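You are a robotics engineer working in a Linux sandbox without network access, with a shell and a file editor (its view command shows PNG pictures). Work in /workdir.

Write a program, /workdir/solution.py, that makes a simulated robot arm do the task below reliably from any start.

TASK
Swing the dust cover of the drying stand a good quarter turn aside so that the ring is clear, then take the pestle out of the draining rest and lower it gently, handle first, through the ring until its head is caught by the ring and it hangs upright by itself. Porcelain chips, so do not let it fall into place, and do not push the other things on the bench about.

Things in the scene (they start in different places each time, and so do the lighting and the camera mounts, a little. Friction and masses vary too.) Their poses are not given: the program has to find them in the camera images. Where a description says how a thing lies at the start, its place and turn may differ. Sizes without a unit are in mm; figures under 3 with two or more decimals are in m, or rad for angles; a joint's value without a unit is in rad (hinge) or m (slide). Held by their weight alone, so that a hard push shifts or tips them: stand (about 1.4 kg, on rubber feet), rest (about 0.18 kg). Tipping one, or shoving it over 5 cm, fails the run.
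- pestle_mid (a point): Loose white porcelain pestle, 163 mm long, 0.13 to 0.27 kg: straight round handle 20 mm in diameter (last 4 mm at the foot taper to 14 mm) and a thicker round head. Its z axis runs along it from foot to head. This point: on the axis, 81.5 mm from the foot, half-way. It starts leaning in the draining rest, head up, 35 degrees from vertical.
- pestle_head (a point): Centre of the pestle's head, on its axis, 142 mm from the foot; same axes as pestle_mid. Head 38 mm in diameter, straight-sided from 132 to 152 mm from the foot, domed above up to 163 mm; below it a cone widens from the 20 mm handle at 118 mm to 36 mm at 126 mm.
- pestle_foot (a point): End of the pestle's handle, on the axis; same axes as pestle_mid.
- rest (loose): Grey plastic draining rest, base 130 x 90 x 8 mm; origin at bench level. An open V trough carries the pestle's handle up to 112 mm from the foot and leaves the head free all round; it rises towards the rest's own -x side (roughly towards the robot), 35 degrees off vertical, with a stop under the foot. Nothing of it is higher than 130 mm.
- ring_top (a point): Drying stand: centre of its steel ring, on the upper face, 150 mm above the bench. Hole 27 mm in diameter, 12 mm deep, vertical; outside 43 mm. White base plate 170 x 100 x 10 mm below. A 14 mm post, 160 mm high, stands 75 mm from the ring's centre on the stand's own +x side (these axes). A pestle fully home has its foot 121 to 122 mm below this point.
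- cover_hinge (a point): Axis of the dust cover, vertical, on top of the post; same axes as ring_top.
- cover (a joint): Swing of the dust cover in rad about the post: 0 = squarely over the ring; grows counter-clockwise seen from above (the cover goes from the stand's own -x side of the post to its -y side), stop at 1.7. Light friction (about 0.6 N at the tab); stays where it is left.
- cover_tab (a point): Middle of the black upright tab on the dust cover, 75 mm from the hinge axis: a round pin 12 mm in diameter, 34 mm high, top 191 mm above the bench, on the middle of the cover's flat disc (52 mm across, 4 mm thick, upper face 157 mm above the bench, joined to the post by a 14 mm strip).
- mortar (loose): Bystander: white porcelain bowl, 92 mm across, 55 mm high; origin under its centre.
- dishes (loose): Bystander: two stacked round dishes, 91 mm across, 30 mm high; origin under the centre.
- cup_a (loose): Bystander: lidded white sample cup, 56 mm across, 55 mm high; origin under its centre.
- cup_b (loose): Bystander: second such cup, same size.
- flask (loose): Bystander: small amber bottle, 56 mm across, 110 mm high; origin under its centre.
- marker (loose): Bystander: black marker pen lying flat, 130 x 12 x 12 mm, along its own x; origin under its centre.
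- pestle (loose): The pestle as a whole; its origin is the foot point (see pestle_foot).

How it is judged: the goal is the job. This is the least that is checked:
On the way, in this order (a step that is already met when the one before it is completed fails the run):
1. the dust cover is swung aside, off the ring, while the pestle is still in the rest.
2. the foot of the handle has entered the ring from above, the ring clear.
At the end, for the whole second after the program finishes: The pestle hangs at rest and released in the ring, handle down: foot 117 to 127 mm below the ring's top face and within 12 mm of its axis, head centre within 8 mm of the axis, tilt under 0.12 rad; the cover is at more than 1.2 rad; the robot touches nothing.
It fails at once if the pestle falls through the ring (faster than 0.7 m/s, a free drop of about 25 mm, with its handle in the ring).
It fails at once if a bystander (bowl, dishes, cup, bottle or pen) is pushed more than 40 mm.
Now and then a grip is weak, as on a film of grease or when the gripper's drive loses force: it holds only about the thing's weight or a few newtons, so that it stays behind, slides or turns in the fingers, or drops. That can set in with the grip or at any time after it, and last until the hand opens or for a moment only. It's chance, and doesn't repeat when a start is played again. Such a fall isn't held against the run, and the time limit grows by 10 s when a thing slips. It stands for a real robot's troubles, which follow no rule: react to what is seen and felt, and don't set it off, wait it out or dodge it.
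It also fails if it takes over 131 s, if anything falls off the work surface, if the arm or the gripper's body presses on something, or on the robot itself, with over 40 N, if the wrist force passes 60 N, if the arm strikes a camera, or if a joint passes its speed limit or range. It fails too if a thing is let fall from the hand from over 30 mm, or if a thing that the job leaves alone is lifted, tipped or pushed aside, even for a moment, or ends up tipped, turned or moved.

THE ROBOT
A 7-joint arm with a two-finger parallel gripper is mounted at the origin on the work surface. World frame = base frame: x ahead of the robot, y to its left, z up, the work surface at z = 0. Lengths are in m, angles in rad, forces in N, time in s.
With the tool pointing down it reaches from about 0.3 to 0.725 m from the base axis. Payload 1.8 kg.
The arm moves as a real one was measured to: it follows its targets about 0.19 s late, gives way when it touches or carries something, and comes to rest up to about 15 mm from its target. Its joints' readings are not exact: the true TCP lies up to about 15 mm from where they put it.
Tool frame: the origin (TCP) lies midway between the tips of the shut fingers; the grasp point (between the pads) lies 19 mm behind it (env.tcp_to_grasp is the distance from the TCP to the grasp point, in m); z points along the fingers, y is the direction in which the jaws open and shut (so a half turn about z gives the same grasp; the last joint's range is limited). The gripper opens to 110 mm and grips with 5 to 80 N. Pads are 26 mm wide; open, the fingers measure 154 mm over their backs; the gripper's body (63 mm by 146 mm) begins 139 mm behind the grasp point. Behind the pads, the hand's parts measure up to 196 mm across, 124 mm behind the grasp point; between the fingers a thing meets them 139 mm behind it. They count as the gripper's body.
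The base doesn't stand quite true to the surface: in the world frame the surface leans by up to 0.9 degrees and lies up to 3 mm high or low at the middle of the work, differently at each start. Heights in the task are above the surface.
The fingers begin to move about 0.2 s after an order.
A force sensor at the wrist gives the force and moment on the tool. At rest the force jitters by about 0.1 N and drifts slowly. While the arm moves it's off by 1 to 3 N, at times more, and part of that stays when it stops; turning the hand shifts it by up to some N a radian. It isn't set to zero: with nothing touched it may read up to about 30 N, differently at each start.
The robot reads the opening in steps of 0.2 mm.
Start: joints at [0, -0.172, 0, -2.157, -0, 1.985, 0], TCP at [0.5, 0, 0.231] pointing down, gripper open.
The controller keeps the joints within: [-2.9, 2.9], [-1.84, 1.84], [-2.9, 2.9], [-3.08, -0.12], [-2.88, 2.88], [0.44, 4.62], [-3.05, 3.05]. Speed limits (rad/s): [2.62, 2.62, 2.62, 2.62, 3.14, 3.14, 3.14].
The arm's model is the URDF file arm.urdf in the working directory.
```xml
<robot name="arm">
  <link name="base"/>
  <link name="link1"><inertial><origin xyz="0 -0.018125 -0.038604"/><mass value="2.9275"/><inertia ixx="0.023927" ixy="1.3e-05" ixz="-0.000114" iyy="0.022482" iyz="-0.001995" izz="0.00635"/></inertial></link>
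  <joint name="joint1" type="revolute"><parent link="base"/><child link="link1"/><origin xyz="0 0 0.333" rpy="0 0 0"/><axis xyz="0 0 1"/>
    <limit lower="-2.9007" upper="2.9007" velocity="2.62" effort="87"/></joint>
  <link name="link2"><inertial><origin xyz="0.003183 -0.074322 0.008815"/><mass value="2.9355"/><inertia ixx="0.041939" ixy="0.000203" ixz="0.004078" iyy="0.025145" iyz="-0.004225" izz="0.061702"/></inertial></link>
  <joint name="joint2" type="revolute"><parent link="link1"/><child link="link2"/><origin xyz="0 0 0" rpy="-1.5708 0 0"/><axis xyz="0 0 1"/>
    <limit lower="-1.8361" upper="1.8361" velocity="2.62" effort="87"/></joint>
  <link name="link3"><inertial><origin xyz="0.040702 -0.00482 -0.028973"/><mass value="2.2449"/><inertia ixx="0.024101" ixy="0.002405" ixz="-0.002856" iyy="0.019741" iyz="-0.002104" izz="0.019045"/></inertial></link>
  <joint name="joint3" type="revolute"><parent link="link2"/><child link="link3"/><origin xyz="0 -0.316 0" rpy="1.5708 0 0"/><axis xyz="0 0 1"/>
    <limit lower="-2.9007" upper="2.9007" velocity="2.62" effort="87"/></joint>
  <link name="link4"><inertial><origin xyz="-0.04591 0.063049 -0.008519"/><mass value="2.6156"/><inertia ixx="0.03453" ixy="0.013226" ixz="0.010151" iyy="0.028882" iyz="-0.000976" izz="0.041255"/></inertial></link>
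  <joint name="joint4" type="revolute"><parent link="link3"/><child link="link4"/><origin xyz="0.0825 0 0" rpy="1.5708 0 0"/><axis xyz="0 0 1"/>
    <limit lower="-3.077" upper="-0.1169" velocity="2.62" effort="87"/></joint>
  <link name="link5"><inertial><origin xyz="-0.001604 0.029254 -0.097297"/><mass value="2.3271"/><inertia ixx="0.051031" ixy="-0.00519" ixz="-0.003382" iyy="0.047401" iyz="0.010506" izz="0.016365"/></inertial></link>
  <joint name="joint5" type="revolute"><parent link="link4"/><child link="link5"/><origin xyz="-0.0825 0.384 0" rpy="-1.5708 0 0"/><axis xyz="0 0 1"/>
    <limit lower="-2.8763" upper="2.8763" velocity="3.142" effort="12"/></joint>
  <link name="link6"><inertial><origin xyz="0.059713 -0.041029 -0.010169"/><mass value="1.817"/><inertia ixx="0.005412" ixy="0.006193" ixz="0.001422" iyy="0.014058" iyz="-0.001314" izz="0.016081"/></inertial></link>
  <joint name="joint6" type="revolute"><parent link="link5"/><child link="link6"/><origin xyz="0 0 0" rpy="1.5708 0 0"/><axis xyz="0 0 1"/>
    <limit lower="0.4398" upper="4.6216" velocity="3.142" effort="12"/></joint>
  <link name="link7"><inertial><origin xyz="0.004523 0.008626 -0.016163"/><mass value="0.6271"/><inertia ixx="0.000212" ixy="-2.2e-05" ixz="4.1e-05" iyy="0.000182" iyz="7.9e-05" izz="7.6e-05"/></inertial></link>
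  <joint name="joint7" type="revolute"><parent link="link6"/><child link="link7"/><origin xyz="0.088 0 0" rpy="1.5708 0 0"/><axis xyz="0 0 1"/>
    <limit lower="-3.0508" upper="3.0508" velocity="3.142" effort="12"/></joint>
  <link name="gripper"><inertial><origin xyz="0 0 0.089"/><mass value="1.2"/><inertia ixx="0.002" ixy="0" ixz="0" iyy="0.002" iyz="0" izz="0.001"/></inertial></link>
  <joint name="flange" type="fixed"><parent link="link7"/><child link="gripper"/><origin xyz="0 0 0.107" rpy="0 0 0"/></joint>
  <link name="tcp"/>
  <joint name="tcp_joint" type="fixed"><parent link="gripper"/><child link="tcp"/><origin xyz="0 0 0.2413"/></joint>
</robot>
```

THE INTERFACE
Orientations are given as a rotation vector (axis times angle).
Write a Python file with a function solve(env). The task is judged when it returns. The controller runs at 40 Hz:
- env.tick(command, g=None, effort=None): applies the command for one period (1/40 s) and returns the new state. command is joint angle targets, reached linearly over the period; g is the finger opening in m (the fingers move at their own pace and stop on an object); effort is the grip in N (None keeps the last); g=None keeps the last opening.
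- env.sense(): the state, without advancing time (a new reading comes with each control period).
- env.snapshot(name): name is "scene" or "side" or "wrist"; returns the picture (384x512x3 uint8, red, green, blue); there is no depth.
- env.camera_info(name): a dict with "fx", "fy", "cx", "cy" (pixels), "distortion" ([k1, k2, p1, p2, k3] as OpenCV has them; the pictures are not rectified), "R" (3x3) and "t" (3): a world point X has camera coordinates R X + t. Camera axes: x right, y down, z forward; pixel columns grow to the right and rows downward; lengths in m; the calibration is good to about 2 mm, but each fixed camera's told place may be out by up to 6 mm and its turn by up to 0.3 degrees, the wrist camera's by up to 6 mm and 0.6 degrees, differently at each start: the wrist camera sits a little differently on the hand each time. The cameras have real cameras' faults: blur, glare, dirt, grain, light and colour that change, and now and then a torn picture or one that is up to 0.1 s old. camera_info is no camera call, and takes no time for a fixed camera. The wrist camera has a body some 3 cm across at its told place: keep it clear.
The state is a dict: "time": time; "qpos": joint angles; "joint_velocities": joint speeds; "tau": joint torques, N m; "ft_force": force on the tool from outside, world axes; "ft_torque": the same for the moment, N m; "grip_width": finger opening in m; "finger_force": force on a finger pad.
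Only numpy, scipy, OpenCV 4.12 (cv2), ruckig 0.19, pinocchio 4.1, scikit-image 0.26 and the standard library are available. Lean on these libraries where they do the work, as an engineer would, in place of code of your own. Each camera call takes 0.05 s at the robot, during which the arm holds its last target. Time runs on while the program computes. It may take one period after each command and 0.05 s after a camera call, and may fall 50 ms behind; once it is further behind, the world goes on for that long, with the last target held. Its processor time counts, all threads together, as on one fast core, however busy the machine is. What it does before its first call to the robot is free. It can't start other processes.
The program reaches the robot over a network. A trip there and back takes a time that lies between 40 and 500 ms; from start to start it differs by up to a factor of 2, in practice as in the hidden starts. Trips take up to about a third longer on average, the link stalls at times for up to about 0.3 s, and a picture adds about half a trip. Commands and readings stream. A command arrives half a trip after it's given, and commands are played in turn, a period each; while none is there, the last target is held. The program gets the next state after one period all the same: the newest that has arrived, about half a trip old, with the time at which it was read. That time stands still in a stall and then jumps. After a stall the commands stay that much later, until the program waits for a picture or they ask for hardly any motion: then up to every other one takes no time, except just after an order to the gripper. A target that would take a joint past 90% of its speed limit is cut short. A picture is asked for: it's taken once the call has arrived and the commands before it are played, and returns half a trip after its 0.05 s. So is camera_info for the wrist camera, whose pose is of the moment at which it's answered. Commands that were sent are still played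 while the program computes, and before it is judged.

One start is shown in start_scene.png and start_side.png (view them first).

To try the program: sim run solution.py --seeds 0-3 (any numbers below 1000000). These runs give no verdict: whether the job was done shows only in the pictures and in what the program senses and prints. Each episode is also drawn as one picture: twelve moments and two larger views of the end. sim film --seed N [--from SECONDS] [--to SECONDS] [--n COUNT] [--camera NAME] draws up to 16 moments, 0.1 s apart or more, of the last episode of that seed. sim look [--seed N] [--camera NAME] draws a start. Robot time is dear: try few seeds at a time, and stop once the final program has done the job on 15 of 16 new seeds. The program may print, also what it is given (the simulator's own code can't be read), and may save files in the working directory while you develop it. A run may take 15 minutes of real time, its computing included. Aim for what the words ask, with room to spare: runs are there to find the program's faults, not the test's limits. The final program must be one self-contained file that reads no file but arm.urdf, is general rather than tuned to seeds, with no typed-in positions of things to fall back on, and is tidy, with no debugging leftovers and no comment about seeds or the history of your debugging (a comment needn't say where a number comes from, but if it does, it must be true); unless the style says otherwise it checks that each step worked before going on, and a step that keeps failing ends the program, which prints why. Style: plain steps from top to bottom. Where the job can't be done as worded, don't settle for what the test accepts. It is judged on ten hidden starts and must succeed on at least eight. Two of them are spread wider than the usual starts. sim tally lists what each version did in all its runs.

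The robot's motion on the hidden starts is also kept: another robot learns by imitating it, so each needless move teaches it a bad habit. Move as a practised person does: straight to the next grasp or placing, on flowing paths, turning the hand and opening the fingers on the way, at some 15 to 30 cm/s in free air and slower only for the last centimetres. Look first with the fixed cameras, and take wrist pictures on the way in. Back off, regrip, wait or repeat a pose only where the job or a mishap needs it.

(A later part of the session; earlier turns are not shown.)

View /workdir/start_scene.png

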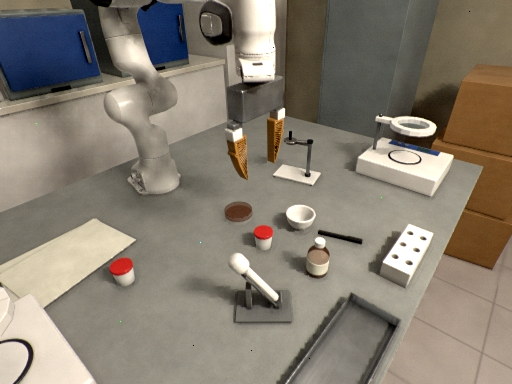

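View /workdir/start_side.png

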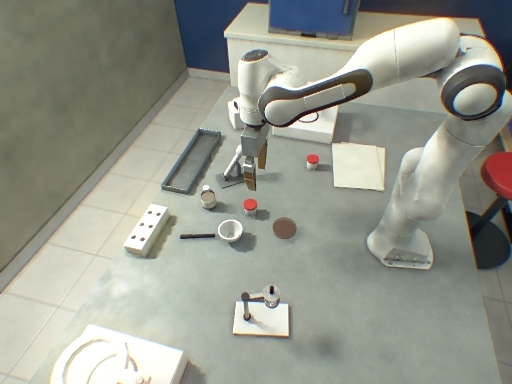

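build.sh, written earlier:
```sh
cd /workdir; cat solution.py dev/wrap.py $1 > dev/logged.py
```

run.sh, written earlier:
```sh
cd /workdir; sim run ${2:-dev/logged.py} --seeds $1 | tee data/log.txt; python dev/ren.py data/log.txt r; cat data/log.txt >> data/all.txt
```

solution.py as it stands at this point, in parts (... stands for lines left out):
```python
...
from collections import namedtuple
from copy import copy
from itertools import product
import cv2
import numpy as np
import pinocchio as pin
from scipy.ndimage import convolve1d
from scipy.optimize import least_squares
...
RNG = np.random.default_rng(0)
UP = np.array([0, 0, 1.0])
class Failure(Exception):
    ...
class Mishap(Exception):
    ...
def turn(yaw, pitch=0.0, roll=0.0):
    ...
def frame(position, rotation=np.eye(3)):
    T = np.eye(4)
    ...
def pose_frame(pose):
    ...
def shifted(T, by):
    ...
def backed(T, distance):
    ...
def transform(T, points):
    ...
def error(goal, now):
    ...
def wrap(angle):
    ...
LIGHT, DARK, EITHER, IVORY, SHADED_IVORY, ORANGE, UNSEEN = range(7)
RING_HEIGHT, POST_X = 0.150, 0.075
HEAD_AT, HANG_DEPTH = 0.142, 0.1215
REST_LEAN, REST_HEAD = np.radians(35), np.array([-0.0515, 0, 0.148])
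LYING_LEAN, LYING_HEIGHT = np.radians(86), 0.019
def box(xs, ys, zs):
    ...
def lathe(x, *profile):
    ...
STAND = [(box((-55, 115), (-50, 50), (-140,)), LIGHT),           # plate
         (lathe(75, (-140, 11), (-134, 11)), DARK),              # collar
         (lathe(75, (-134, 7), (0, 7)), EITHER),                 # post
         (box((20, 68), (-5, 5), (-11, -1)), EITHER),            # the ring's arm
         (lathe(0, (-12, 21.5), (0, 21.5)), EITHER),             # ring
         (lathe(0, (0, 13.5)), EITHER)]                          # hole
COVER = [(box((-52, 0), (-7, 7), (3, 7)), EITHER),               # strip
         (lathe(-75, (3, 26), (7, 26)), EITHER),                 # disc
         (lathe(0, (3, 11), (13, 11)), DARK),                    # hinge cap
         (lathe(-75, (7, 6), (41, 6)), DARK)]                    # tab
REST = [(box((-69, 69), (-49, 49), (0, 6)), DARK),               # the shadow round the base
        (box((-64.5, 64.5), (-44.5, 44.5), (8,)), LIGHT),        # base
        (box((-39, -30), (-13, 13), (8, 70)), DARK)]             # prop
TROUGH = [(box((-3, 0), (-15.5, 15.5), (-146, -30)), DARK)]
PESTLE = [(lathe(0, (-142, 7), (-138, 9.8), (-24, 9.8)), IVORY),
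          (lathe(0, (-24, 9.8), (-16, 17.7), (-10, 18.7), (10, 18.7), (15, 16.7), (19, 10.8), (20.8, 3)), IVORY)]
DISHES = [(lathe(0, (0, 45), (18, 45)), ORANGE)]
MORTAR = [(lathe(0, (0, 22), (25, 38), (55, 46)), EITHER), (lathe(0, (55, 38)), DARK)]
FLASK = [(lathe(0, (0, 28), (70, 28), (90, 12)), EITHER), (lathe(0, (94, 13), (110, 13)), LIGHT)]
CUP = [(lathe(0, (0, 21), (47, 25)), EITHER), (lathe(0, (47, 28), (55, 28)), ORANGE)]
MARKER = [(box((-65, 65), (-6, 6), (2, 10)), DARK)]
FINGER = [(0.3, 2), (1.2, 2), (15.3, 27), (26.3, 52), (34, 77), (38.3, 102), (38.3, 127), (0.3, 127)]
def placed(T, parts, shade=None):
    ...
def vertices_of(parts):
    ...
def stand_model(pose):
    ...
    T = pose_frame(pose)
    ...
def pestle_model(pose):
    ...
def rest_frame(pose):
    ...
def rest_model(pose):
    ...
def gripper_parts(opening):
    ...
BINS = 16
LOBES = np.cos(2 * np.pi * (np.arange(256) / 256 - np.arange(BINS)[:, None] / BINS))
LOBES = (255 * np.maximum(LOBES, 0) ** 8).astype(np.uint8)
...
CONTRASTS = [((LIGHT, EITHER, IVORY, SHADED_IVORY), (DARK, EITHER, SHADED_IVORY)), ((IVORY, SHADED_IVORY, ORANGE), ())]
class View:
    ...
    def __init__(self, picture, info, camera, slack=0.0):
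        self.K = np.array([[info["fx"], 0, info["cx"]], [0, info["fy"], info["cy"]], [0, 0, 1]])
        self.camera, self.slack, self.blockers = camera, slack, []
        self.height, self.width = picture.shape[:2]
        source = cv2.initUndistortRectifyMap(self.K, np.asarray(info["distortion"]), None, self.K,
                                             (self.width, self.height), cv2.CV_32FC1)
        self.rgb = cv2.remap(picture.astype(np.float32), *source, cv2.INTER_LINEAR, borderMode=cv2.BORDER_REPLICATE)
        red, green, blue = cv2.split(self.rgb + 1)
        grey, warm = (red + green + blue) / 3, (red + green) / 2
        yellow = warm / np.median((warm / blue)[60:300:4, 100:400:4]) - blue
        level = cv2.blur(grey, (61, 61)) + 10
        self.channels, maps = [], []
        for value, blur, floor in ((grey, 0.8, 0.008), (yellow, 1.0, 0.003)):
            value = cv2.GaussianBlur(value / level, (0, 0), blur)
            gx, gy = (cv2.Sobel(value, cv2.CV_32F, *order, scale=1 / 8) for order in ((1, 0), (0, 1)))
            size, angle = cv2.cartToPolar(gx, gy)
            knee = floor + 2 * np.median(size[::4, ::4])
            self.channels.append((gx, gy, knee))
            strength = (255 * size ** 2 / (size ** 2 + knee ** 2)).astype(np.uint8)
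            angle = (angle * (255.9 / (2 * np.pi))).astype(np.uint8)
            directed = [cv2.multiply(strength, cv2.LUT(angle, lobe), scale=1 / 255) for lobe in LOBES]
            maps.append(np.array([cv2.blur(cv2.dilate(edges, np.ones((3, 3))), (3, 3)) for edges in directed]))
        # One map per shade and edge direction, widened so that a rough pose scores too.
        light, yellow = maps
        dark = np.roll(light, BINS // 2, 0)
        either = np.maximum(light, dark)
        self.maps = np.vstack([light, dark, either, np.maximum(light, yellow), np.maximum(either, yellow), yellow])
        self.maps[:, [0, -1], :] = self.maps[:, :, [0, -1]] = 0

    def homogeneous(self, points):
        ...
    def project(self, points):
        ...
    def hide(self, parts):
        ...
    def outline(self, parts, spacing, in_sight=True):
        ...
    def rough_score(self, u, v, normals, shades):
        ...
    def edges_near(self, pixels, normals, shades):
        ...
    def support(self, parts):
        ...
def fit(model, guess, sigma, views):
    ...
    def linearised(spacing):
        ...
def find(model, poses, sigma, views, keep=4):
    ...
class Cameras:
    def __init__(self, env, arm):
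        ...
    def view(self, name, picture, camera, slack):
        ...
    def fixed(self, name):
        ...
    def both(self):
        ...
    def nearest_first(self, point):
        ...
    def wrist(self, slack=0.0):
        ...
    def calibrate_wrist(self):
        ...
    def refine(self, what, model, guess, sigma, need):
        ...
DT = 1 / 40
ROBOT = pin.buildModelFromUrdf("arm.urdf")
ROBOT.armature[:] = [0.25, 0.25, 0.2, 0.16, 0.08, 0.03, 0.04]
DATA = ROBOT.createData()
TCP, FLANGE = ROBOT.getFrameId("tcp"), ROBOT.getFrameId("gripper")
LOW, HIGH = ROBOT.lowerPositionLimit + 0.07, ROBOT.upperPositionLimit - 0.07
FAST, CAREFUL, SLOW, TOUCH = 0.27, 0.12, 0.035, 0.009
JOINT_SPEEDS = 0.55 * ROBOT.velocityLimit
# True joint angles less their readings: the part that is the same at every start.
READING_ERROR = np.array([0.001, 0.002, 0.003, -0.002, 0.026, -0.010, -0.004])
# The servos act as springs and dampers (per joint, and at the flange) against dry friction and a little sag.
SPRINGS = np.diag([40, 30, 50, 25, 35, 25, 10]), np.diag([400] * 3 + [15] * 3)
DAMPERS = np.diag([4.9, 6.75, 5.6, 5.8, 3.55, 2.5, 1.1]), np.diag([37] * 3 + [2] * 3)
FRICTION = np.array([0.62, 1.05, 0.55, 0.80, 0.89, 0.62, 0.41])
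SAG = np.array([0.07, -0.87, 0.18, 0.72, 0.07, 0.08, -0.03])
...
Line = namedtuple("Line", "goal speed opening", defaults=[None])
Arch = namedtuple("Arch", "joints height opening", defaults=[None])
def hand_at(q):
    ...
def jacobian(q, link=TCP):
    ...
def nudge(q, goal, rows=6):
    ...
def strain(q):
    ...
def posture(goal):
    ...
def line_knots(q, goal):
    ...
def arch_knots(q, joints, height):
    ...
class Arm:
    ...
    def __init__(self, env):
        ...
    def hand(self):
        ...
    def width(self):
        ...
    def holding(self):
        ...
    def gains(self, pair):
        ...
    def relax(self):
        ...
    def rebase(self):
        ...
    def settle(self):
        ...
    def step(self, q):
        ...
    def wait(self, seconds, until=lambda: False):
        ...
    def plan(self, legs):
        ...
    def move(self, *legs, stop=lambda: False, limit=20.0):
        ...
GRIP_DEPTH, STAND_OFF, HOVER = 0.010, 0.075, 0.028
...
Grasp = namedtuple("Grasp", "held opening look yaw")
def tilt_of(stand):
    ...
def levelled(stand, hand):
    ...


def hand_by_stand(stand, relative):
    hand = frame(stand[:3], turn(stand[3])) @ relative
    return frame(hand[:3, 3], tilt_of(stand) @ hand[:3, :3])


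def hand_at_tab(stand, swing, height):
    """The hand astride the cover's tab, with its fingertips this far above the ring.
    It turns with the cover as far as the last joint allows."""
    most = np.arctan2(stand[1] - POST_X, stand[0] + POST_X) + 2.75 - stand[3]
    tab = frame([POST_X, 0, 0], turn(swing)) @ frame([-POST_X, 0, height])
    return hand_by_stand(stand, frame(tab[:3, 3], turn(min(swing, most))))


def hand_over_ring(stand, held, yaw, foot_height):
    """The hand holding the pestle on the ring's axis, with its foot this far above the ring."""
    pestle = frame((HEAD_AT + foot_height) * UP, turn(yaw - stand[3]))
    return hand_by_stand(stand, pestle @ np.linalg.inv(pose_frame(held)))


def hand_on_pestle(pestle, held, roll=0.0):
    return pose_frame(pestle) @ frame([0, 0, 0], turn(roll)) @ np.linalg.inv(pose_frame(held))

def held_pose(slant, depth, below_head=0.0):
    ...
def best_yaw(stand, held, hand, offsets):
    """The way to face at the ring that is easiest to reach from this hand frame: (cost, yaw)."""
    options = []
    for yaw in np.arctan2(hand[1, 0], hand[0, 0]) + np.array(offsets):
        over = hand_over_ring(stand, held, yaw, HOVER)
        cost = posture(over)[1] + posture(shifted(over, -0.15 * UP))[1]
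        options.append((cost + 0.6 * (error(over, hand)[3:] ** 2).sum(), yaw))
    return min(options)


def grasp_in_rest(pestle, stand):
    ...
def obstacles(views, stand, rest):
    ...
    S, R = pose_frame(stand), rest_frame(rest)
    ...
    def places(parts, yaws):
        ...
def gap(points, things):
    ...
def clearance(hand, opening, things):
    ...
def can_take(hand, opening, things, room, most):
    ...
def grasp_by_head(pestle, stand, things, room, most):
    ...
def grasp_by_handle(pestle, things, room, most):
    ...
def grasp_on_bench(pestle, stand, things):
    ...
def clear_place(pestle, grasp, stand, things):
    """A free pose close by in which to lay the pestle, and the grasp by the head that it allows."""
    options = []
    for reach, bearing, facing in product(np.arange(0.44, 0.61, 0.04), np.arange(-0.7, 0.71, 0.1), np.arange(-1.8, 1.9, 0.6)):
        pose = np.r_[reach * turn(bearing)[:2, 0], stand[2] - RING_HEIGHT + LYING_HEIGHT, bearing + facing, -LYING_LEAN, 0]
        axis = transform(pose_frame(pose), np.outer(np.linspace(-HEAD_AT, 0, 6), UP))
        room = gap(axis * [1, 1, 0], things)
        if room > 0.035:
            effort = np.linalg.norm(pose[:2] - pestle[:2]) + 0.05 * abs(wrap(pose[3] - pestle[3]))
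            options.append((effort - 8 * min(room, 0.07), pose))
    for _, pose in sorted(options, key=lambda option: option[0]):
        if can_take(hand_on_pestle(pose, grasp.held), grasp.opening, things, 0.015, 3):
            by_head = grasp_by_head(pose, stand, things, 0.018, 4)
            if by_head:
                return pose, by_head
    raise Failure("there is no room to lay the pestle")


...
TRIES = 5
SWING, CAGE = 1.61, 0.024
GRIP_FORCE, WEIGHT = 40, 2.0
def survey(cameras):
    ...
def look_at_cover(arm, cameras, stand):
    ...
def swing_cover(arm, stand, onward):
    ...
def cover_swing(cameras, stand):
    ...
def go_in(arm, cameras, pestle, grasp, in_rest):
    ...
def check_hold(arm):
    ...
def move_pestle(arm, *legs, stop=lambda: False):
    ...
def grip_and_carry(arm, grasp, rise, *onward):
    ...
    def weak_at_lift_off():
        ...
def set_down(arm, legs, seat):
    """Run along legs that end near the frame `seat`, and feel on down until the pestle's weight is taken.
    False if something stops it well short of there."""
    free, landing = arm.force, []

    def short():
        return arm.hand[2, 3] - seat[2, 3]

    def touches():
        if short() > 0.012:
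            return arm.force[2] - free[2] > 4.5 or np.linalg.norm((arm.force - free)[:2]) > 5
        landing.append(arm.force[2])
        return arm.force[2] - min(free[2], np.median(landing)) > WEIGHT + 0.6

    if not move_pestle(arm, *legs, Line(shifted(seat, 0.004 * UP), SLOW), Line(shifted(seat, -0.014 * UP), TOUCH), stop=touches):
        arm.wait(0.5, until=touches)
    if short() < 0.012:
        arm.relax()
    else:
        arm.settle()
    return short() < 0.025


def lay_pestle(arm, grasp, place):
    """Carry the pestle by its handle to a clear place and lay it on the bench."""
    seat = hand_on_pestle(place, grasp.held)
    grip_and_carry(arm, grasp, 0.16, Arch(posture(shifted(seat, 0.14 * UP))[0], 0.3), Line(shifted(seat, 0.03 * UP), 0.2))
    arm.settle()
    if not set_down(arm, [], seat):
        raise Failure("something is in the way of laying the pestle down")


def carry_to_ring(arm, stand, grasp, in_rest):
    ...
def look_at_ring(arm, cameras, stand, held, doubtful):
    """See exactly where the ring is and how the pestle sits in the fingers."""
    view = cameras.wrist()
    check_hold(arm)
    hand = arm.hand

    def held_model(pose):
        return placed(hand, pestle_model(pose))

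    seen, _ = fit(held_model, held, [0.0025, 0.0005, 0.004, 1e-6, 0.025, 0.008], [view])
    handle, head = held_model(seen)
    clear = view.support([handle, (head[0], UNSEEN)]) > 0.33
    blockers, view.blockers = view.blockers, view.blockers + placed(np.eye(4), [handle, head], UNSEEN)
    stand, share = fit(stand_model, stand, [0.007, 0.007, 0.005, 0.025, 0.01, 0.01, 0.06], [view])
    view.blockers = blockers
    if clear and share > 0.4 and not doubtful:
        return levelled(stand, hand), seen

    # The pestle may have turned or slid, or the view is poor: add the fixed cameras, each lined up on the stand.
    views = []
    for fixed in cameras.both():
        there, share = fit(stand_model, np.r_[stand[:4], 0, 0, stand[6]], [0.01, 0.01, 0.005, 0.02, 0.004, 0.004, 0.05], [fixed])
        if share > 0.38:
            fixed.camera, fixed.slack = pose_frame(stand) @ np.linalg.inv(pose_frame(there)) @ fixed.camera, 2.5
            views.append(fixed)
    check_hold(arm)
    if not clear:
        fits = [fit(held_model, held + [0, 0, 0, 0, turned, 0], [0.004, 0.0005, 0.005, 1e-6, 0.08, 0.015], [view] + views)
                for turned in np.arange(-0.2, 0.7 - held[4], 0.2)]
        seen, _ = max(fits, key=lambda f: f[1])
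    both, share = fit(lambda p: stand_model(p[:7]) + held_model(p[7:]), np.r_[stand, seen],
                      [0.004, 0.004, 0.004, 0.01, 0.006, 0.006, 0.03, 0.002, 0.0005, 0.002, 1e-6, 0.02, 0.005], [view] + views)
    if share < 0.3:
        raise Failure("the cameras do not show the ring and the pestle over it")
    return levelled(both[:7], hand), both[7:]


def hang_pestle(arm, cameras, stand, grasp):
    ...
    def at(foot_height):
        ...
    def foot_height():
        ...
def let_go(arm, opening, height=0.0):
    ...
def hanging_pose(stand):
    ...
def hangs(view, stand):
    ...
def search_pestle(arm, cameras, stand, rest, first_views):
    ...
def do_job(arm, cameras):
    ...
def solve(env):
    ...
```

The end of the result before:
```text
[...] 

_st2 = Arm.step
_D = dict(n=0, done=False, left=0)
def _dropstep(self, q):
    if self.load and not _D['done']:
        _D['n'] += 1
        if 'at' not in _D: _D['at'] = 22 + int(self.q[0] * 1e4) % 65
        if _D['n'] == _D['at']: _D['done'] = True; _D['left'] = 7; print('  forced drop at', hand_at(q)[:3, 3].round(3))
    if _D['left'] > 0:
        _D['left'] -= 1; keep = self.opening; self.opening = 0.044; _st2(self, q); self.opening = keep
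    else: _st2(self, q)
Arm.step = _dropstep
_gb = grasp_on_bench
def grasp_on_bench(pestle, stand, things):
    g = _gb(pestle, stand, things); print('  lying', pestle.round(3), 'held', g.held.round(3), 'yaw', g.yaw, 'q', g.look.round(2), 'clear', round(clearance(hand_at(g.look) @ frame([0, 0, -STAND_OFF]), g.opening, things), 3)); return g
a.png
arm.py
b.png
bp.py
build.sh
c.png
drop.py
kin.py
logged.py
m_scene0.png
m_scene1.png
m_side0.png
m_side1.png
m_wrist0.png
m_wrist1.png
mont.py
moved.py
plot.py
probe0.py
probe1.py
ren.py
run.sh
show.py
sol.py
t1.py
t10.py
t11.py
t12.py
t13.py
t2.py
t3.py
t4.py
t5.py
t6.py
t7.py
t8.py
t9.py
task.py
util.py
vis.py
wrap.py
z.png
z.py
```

```bash
cd /workdir && sed -n 1000,1040p solution.py; python - <<'E'
s=open('solution.py').read()
old=s[s.index('def hand_at_tab('):s.index('def hand_over_ring(')]
new='''def hand_at_tab(stand, swing, height):
    """The hand astride the cover's tab, with its fingertips this far above the ring.
    It turns with the cover as far as the last joint allows, and leans to reach a tab that is far out."""
    most = np.arctan2(stand[1] - POST_X, stand[0] + POST_X) + 2.75 - stand[3]
    tab = frame([POST_X, 0, 0], turn(swing)) @ frame([-POST_X, 0, height])
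    hand = hand_by_stand(stand, frame(tab[:3, 3], turn(min(swing, most))))
    reach = np.linalg.norm(hand[:2, 3])
    lean = np.clip(2.5 * (reach - 0.66), 0, 0.25) * np.cross(hand[:3, 3], UP) / reach
    return frame(hand[:3, 3], pin.exp3(lean) @ hand[:3, :3])


'''
open('solution.py','w').write(s.replace(old,new))
E
python dev/t13.py
```

```text
            print("The pestle is not seen hanging in the ring.")
        except Mishap as mishap:
            if arm.holding:
                raise Failure(f"{mishap}, with the pestle in hand")
            print(f"With the pestle: {mishap}.")
            arm.load = 0.0
            if hand_at(arm.q)[2, 3] < stand[2] + 0.08:
                let_go(arm, grasp.opening, stand[2] + 0.09)

        # 4. After a mishap, find the pestle again and go back to it.
        where, pestle, views = search_pestle(arm, cameras, stand, rest, first_views)
        print(f"The pestle is now at the {where}.")
        if where == "ring":
            return
        if where == "rest":
            grasp = grasp_in_rest(pestle, stand)
            arm.move(Arch(grasp.look, max(arm.hand[2, 3], stand[2] + 0.09), grasp.opening))
        else:
            things = obstacles(views, stand, rest)
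            grasp = grasp_on_bench(pestle, stand, things)
            arm.move(Arch(grasp.look, 0.36, grasp.opening))
    raise Failure("the pestle keeps going astray")


def solve(env):
    arm = Arm(env)
    try:
        do_job(arm, Cameras(env, arm))
        print("The cover is aside and the pestle hangs in the ring.")
    except (Failure, Mishap) as reason:
        print(f"Stopped: {reason}.")
Counter({'ok': 600}) Counter({0.209: 517, 0.0: 47, 0.419: 36})
acc [6.147, 6.488, 7.164, 7.569, 7.673]
qm [0.057, 0.164, 0.477, 0.85, 0.85]
tab [0.021, 0.026, 0.028, 0.028, 0.028]
trough [0.033, 0.033, 0.034, 0.034, 0.035]
t [10.375, 10.975, 12.875, 14.9, 16.05]
```

```bash
cd /workdir && sh dev/build.sh dev/drop.py; sh dev/run.sh 24-26
```

```text
seed 24: ran (35.53 s, 2.24 s of it while the program computed)
  peaks (forces smoothed over 0.04 s; joint_speed as a share of its limit): {'wrist_N': 4.73, 'joint_speed': 0.55}
  printed:
      forced drop at [ 0.511 -0.155  0.315]
    With the pestle: the pestle slipped out of the fingers.
    The pestle is now at the bench.
      lying [ 0.383  0.098  0.022 -0.444 -1.524  0.   ] held [ 0.     0.     0.007  0.    -1.05   0.   ] yaw -1.0723643584332216 q [ 1.21 -0.72 -0.75 -2.98 -1.28  2.24  1.91] clear 0.013
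      seat True entry [ 0.8 -0.9] end [0.1 1.8 2.7] F entry [1.  0.9 1.4] Fmax [1.  1.9 3. ]
    The cover is aside and the pestle hangs in the ring.
      force dips [[13.633, 20.119, 0.035]]
    1799222660620368061
seed 25: ran (40.28 s, 2.2 s of it while the program computed)
  peaks (forces smoothed over 0.04 s; joint_speed as a share of its limit): {'wrist_N': 9.85, 'joint_speed': 0.55}
  printed:
      forced drop at [ 0.49  -0.017  0.336]
    With the pestle: the pestle slipped out of the fingers.
    The pestle is now at the bench.
      lying [ 0.318 -0.163  0.018  0.271 -1.495  0.   ] held [ 0.     0.     0.007  0.    -0.75   0.   ] yaw 0.6119277900025498 q [-1.36 -0.24  0.12 -2.87  0.96  2.13 -2.13] clear 0.028
      seat True entry [ 1.4 -0.6] end [-2.5 -1.5  1. ] F entry [0.8 1.  0.9] Fmax [1.1 1.5 3.5]
    The cover is aside and the pestle hangs in the ring.
      force dips [[16.975, 0.592, 0.038]]
    1799222678899066883
seed 26: ran (47.05 s, 2.11 s of it while the program computed)
  peaks (forces smoothed over 0.04 s; joint_speed as a share of its limit): {'wrist_N': 5.41, 'joint_speed': 0.57}
  printed:
      forced drop at [ 0.498 -0.071  0.352]
    With the pestle: the pestle slipped out of the fingers.
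    The pestle is now at the bench.
      lying [ 0.344 -0.233  0.016  0.493 -1.502 -0.   ] held [-0.07   0.     0.012  0.    -1.502  0.   ] yaw None q [-0.46 -0.12  0.   -2.52 -0.03  2.42 -0.95] clear 0.011
      seat True entry [ 0.4 -0. ] end [ 2.2 -0.4  2.3] F entry  Fmax [0.8 0.6 3.7]
      seat True entry [0.4 0.4] end [0.7 0.7 2. ] F entry [1.  0.5 1.2] Fmax [1.1 1.2 3.6]
    The cover is aside and the pestle hangs in the ring.
      force dips [[15.567, 20.224, 0.035]]
    1799222684650482778
seed 24 drawn, picture: /workdir/pics/film_61_24.png
seed 25 drawn, picture: /workdir/pics/film_61_25.png
seed 26 drawn, picture: /workdir/pics/film_61_26.png
3 run
```

View /workdir/pics/film_61_26.png

View /workdir/pics/film_61_24.png

```bash
cd /workdir && python dev/moved.py 24 25 26; cat dev/wrap.py
```

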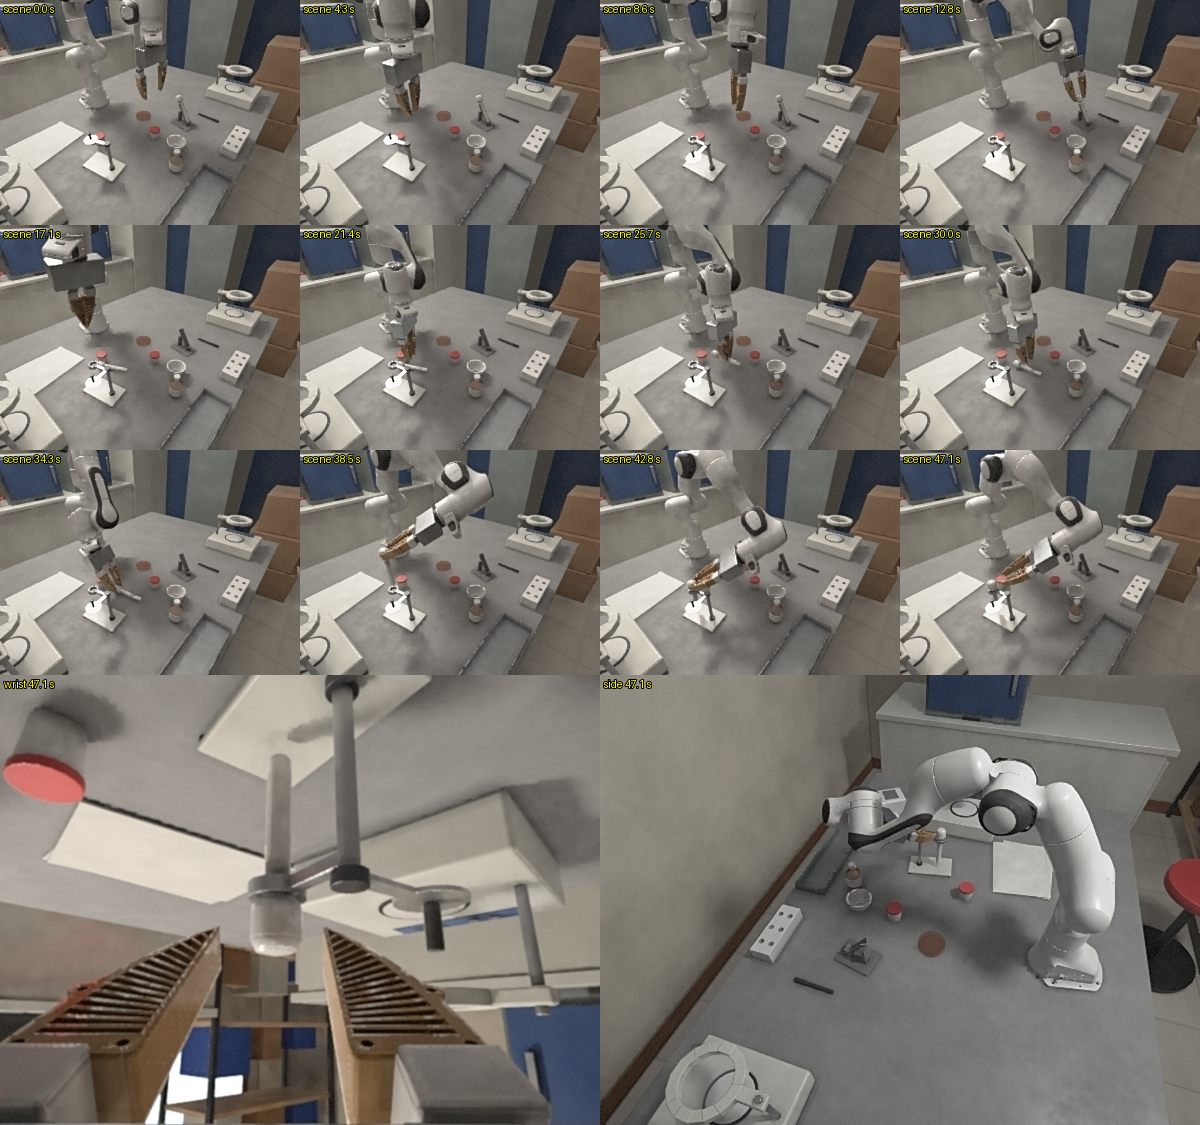

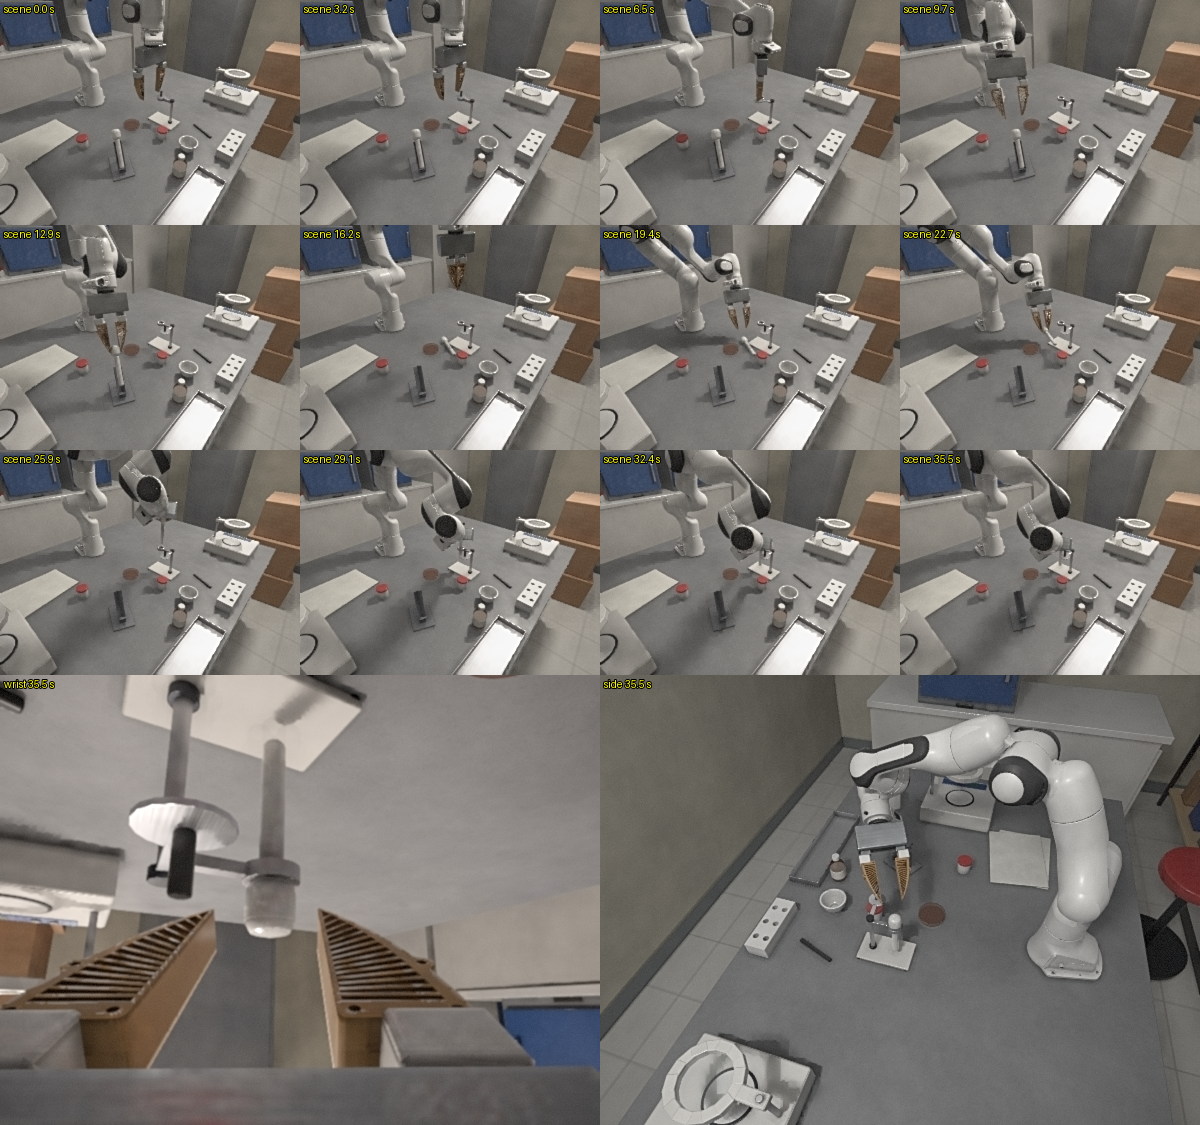

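```text
24 rest [ 0.4  0.4 -2.1] stand [ 0.1 -0.1  0.3] held [   -1.7     0.1     3.5 -1061.2    -5. ] [0.68] stand d [ 0.4  1.7  0.6 -0.4] cover 1.63 rest d [(array([ 1.8, -1.1, -6.3]), 0.54)]
25 rest [-0.2  1.  -1.5] stand [ 0.  -0.4  5.6] held [  -4.9    0.5    3.9 -743.    13.8] [0.79] stand d [ 0.2 -0.4  3.4  0.6] cover 1.62 rest d [(array([-0.2,  2. , -4.5]), 0.5)]
26 rest [ 0.2 -0.2 -0.1] stand [-0.9  0.9 -5.5] held [   -0.6     0.6     7.8 -1053.3     3.8] [0.61] stand d [ -1.8  -1.8   0.5 -10.5] cover 1.62 rest d [(array([ 1.1,  3. , -2.7]), 0.43)]


import os, pickle, time, traceback, sys
np.set_printoptions(precision=4, suppress=True, linewidth=200)
_LOG = dict(L=[], S=[], F=[], I={}, U=[])
_solve, _fit, _step, _sup, _vinit = solve, fit, Arm.step, View.support, View.__init__
class _Env:
    def __init__(s, e): s.e = e
    def __getattr__(s, k): return getattr(s.e, k)
    def snapshot(s, n):
        im = s.e.snapshot(n); _LOG['S'].append((n, im, s.e.sense(), len(_LOG['L']))); return im
    def camera_info(s, n):
        _LOG['I'][n] = s.e.camera_info(n); return _LOG['I'][n]
def _vi(self, *a, **k):
    _vinit(self, *a, **k); self.idx = len(_LOG['S']) - 1
View.__init__ = _vi
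def fit(model, guess, sigma, views):
    r = _fit(model, guess, sigma, views)
    _LOG['F'].append(dict(n=len(_LOG['S']), tick=len(_LOG['L']), name=model.__name__, by=[sys._getframe(k).f_code.co_name for k in (1, 2, 3)], guess=np.array(guess), sigma=sigma, r=(r[0].copy(), r[1]), parts=model(r[0]), cams=[(v.camera, list(v.blockers), v.idx, v.slack) for v in views]))
    return r
def _su(self, parts):
    r = _sup(self, parts); _LOG['F'][-1].setdefault('sup', []).append(round(float(r), 2)); return r
View.support = _su
def _st(self, q):
    _step(self, q); _LOG['L'].append((q.copy(), self.command.copy(), self.state, self.opening))
Arm.step = _st
_sd = set_down
def set_down(arm, legs, seat):
    k = len(_LOG['L']); f0 = arm.force
    r = _sd(arm, legs, seat)
    F = np.array([x[2]['ft_force'] for x in _LOG['L'][k:]]) - f0
    P = np.array([(hand_at(x[2]['qpos'])[:3, 3] - seat[:3, 3]) * 1e3 for x in _LOG['L'][k:]])
    i = np.argmin(abs(P[:, 2] - 122))
    print('  seat', r, 'entry', P[i, :2].round(1), 'end', P[-1].round(1), 'F entry', abs(F[P[:, 2] > 90]).max(0).round(1) if P[0, 2] > 90 else '', 'Fmax', abs(F).max(0).round(1))
    return r
def solve(env):
    try: _solve(_Env(env))
    except Exception: traceback.print_exc(file=sys.stdout)
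    try:
        if os.environ.get('X') or True:
            for nm in ('scene', 'side'): _Env(env).snapshot(nm)
    except Exception: pass
    n = str(time.time_ns()); ff = [(x[2]['time'], x[2]['finger_force'], x[2]['grip_width']) for a, x in zip(_LOG['L'], _LOG['L'][1:]) if x[3] == 0 and a[2]['finger_force'] > 36 and x[2]['finger_force'] <= 36]; ff and print('  force dips', np.round(ff, 3).tolist()); pickle.dump(_LOG, open('data/r_%s.pkl' % n, 'wb')); print(n)
```

```bash
cd /workdir && awk 'length>120{print FILENAME":"NR": "length}' solution.py; python - <<'E'
import ast,re
s=open('solution.py').read(); t=ast.parse(s)
names=[]
for n in ast.walk(t):
    if isinstance(n,(ast.FunctionDef,ast.ClassDef)): names.append(n.name)
    if isinstance(n,ast.Name) and isinstance(n.ctx,ast.Store): names.append(n.id)
    if isinstance(n,ast.Attribute) and isinstance(n.ctx,ast.Store): names.append(n.attr)
    if isinstance(n,ast.arg): names.append(n.arg)
print([n for n in set(names) if len(re.findall(r'\b'+n+r'\b',s))<2])
E
grep -n "rgb" dev/*.py | grep -v logged | head
```

```text
solution.py:702: 126
solution.py:703: 123
solution.py:828: 129
solution.py:840: 122
solution.py:873: 129
solution.py:879: 122
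solution.py:883: 127
[]
dev/probe1.py:95:        self.rgb = cv2.remap(picture.astype(np.float32), *maps, cv2.INTER_LINEAR, borderMode=cv2.BORDER_REPLICATE)
dev/probe1.py:97:            red, _, blue = np.moveaxis(self.rgb / np.median(self.rgb[:self.height // 2:4, ::4], (0, 1)), 2, 0)
dev/probe1.py:100:            grey = self.rgb.mean(2)
dev/sol.py:100:        self.rgb = cv2.remap(picture.astype(np.float32), *maps, cv2.INTER_LINEAR, borderMode=cv2.BORDER_REPLICATE)
dev/sol.py:101:        red, green, blue = cv2.split(self.rgb + 1)
dev/t9.py:19:    o=obstacles(views,stand,rest); v=views[0]; im=v.rgb[...,::-1].clip(0,255).astype(np.uint8).copy()
dev/util.py:5:    rgb=view.rgb
dev/util.py:10:    im=cv2.warpAffine(rgb,M,(size,size),flags=cv2.INTER_CUBIC)
dev/vis.py:97:        self.rgb = cv2.remap(picture.astype(np.float32), *maps, cv2.INTER_LINEAR, borderMode=cv2.BORDER_REPLICATE)
dev/vis.py:98:        red, green, blue = cv2.split(self.rgb + 1)
```

```bash
cd /workdir && python - <<'E'
s=open('solution.py').read()
def rep(a,b):
    global s
    assert s.count(a)==1,a
    s=s.replace(a,b)
rep('''        self.rgb = cv2.remap(picture.astype(np.float32), *source, cv2.INTER_LINEAR, borderMode=cv2.BORDER_REPLICATE)
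        red, green, blue = cv2.split(self.rgb + 1)
''','''        picture = cv2.remap(picture.astype(np.float32), *source, cv2.INTER_LINEAR, borderMode=cv2.BORDER_REPLICATE)
        red, green, blue = cv2.split(picture + 1)
''')
rep("# True joint angles less their readings: the part that is the same at every start.","# The usual difference between the true joint angles and their readings.")
rep('''    options = []
    for reach, bearing, facing in product(np.arange(0.44, 0.61, 0.04), np.arange(-0.7, 0.71, 0.1), np.arange(-1.8, 1.9, 0.6)):
        pose = np.r_[reach * turn(bearing)[:2, 0], stand[2] - RING_HEIGHT + LYING_HEIGHT, bearing + facing, -LYING_LEAN, 0]
''','''    height, options = stand[2] - RING_HEIGHT + LYING_HEIGHT, []
    reaches, bearings, facings = np.arange(0.44, 0.61, 0.04), np.arange(-0.7, 0.71, 0.1), np.arange(-1.8, 1.9, 0.6)
    for reach, bearing, facing in product(reaches, bearings, facings):
        pose = np.r_[reach * turn(bearing)[:2, 0], height, bearing + facing, -LYING_LEAN, 0]
''')
rep('''    if not move_pestle(arm, *legs, Line(shifted(seat, 0.004 * UP), SLOW), Line(shifted(seat, -0.014 * UP), TOUCH), stop=touches):
''','''    feel = Line(shifted(seat, 0.004 * UP), SLOW), Line(shifted(seat, -0.014 * UP), TOUCH)
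    if not move_pestle(arm, *legs, *feel, stop=touches):
''')
rep('''    grip_and_carry(arm, grasp, 0.16, Arch(posture(shifted(seat, 0.14 * UP))[0], 0.3), Line(shifted(seat, 0.03 * UP), 0.2))
''','''    across = Arch(posture(shifted(seat, 0.14 * UP))[0], 0.3)
    grip_and_carry(arm, grasp, 0.16, across, Line(shifted(seat, 0.03 * UP), 0.2))
''')
old=s[s.index('    views = []\n    for fixed in cameras.both():'):s.index('    if share < 0.3:\n        raise Failure("the cameras do not show the ring')]
rep(old,'''    views, upright = [view], np.r_[stand[:4], 0, 0, stand[6]]
    for fixed in cameras.both():
        there, share = fit(stand_model, upright, [0.01, 0.01, 0.005, 0.02, 0.004, 0.004, 0.05], [fixed])
        if share > 0.38:
            fixed.camera, fixed.slack = pose_frame(stand) @ np.linalg.inv(pose_frame(there)) @ fixed.camera, 2.5
            views.append(fixed)
    check_hold(arm)
    if not clear:
        fits = [fit(held_model, held + [0, 0, 0, 0, turned, 0], [0.004, 0.0005, 0.005, 1e-6, 0.08, 0.015], views)
                for turned in np.arange(-0.2, 0.7 - held[4], 0.2)]
        seen, _ = max(fits, key=lambda f: f[1])
    sigma = [0.004, 0.004, 0.004, 0.01, 0.006, 0.006, 0.03] + [0.002, 0.0005, 0.002, 1e-6, 0.02, 0.005]
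    both, share = fit(lambda p: stand_model(p[:7]) + held_model(p[7:]), np.r_[stand, seen], sigma, views)
''')
open('solution.py','w').write(s)
u=open('dev/util.py').read(); print(u)
E
awk 'length>120{print NR": "length}' solution.py; cat dev/moved.py; sim --help | head -30
```

```text
import cv2, numpy as np
def draw(view, parts, k=4, size=None, pad=15, gain=True):
    sample,n,sh=view.outline(parts,2.5)
    px=view.project(sample(np.vstack([v for v,_ in parts])))
    rgb=view.rgb
    if len(px)==0: return np.zeros((size or 300,size or 300,3),np.uint8)
    c=(px.min(0)+px.max(0))/2; w=(px.max(0)-px.min(0)).max()+2*pad
    size=size or int(w*k); k=size/w
    M=np.array([[k,0,size/2-k*c[0]],[0,k,size/2-k*c[1]]])
    im=cv2.warpAffine(rgb,M,(size,size),flags=cv2.INTER_CUBIC)
    im=np.clip(im*(240/max(np.percentile(im,99.5),1)),0,255).astype(np.uint8)[...,::-1].copy()
    for p in px@M[:,:2].T+M[:,2]: cv2.circle(im,(int(p[0]*16),int(p[1]*16)),12,(0,255,0),-1,cv2.LINE_AA,4)
    return im
def sheet(ims,cols,name):
    ims=list(ims)
    while len(ims)%cols: ims.append(ims[0]*0)
    cv2.imwrite(name,np.vstack([np.hstack(ims[i:i+cols]) for i in range(0,len(ims),cols)]))

import os; os.environ['OPENBLAS_NUM_THREADS']='1'
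import sys,pickle; sys.path.insert(0,'dev'); sys.path.insert(0,'.')
from solution import *; from util import *
np.set_printoptions(precision=1,suppress=True,linewidth=200)
W=[]
for s in sys.argv[1:]:
    D=pickle.load(open(f'data/r_s{s}.pkl','rb')); F=D['F']; I=D['I']
    best=lambda n:max([f for f in F if f['tick']==0 and f['name']==n],key=lambda f:f['r'][1])['r'][0]
    st0,re0=best('stand_model'),best('rest_model'); out=[]
    for p,model in ((re0,lambda p:rest_model(p)[:3]),(st0[:6],lambda p:placed(pose_frame(p),STAND[:3]))):
        n='scene' if p[1]<0 else 'side'; cam=np.linalg.inv(frame(I[n]['t'],I[n]['R'])); ims=[x[1] for x in D['S'] if x[0]==n]
        v0,v1=[View(im,I[n],cam) for im in (ims[0],ims[-1])]; sg=[.005,.005,1e-6,.03,1e-6,1e-6]
        a=fit(model,p,sg,[v0])[0]; b=fit(model,a,sg,[v1])[0]; out.append(((b-a)*1e3)[[0,1,3]])
    w=[x[1] for x in D['S'] if x[0]=='wrist'][-1]; sc=[x[1] for x in D['S'] if x[0]=='scene']
    g=lambda im:np.clip(im*(235/np.percentile(im,99)),0,255).astype(np.uint8)[...,::-1]
    W+=[np.hstack([g(sc[0][120:350,90:420]),g(sc[-1][120:350,90:420]),g(w[30:260,130:400])])]
    h=[f for f in F if f['name']=='held_model']; c=[f for f in F if f['name']=='stand_model' and 'look_at_ring' in f['by']]
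    print(s,'rest',out[0],'stand',out[1],'held',h[-1]['r'][0][[0,1,2,4,5]]*1e3 if h else '',h[-1].get('sup') if h else '','stand d',(c[0]['r'][0]-c[0]['guess'])[:4]*1e3 if c else '','cover %.2f'%c[-1]['r'][0][6] if c else '', 'rest d',[((f['r'][0]-f['guess'])[:3]*1e3,round(float(f['r'][1]),2)) for f in F if f['name']=='rest_model' and f['tick']][:1])
sheet(W,2,'dev/c.png')
usage: sim [-h] {run,look,film,tally} ...

positional arguments:
  {run,look,film,tally}

options:
  -h, --help            show this help message and exit
```

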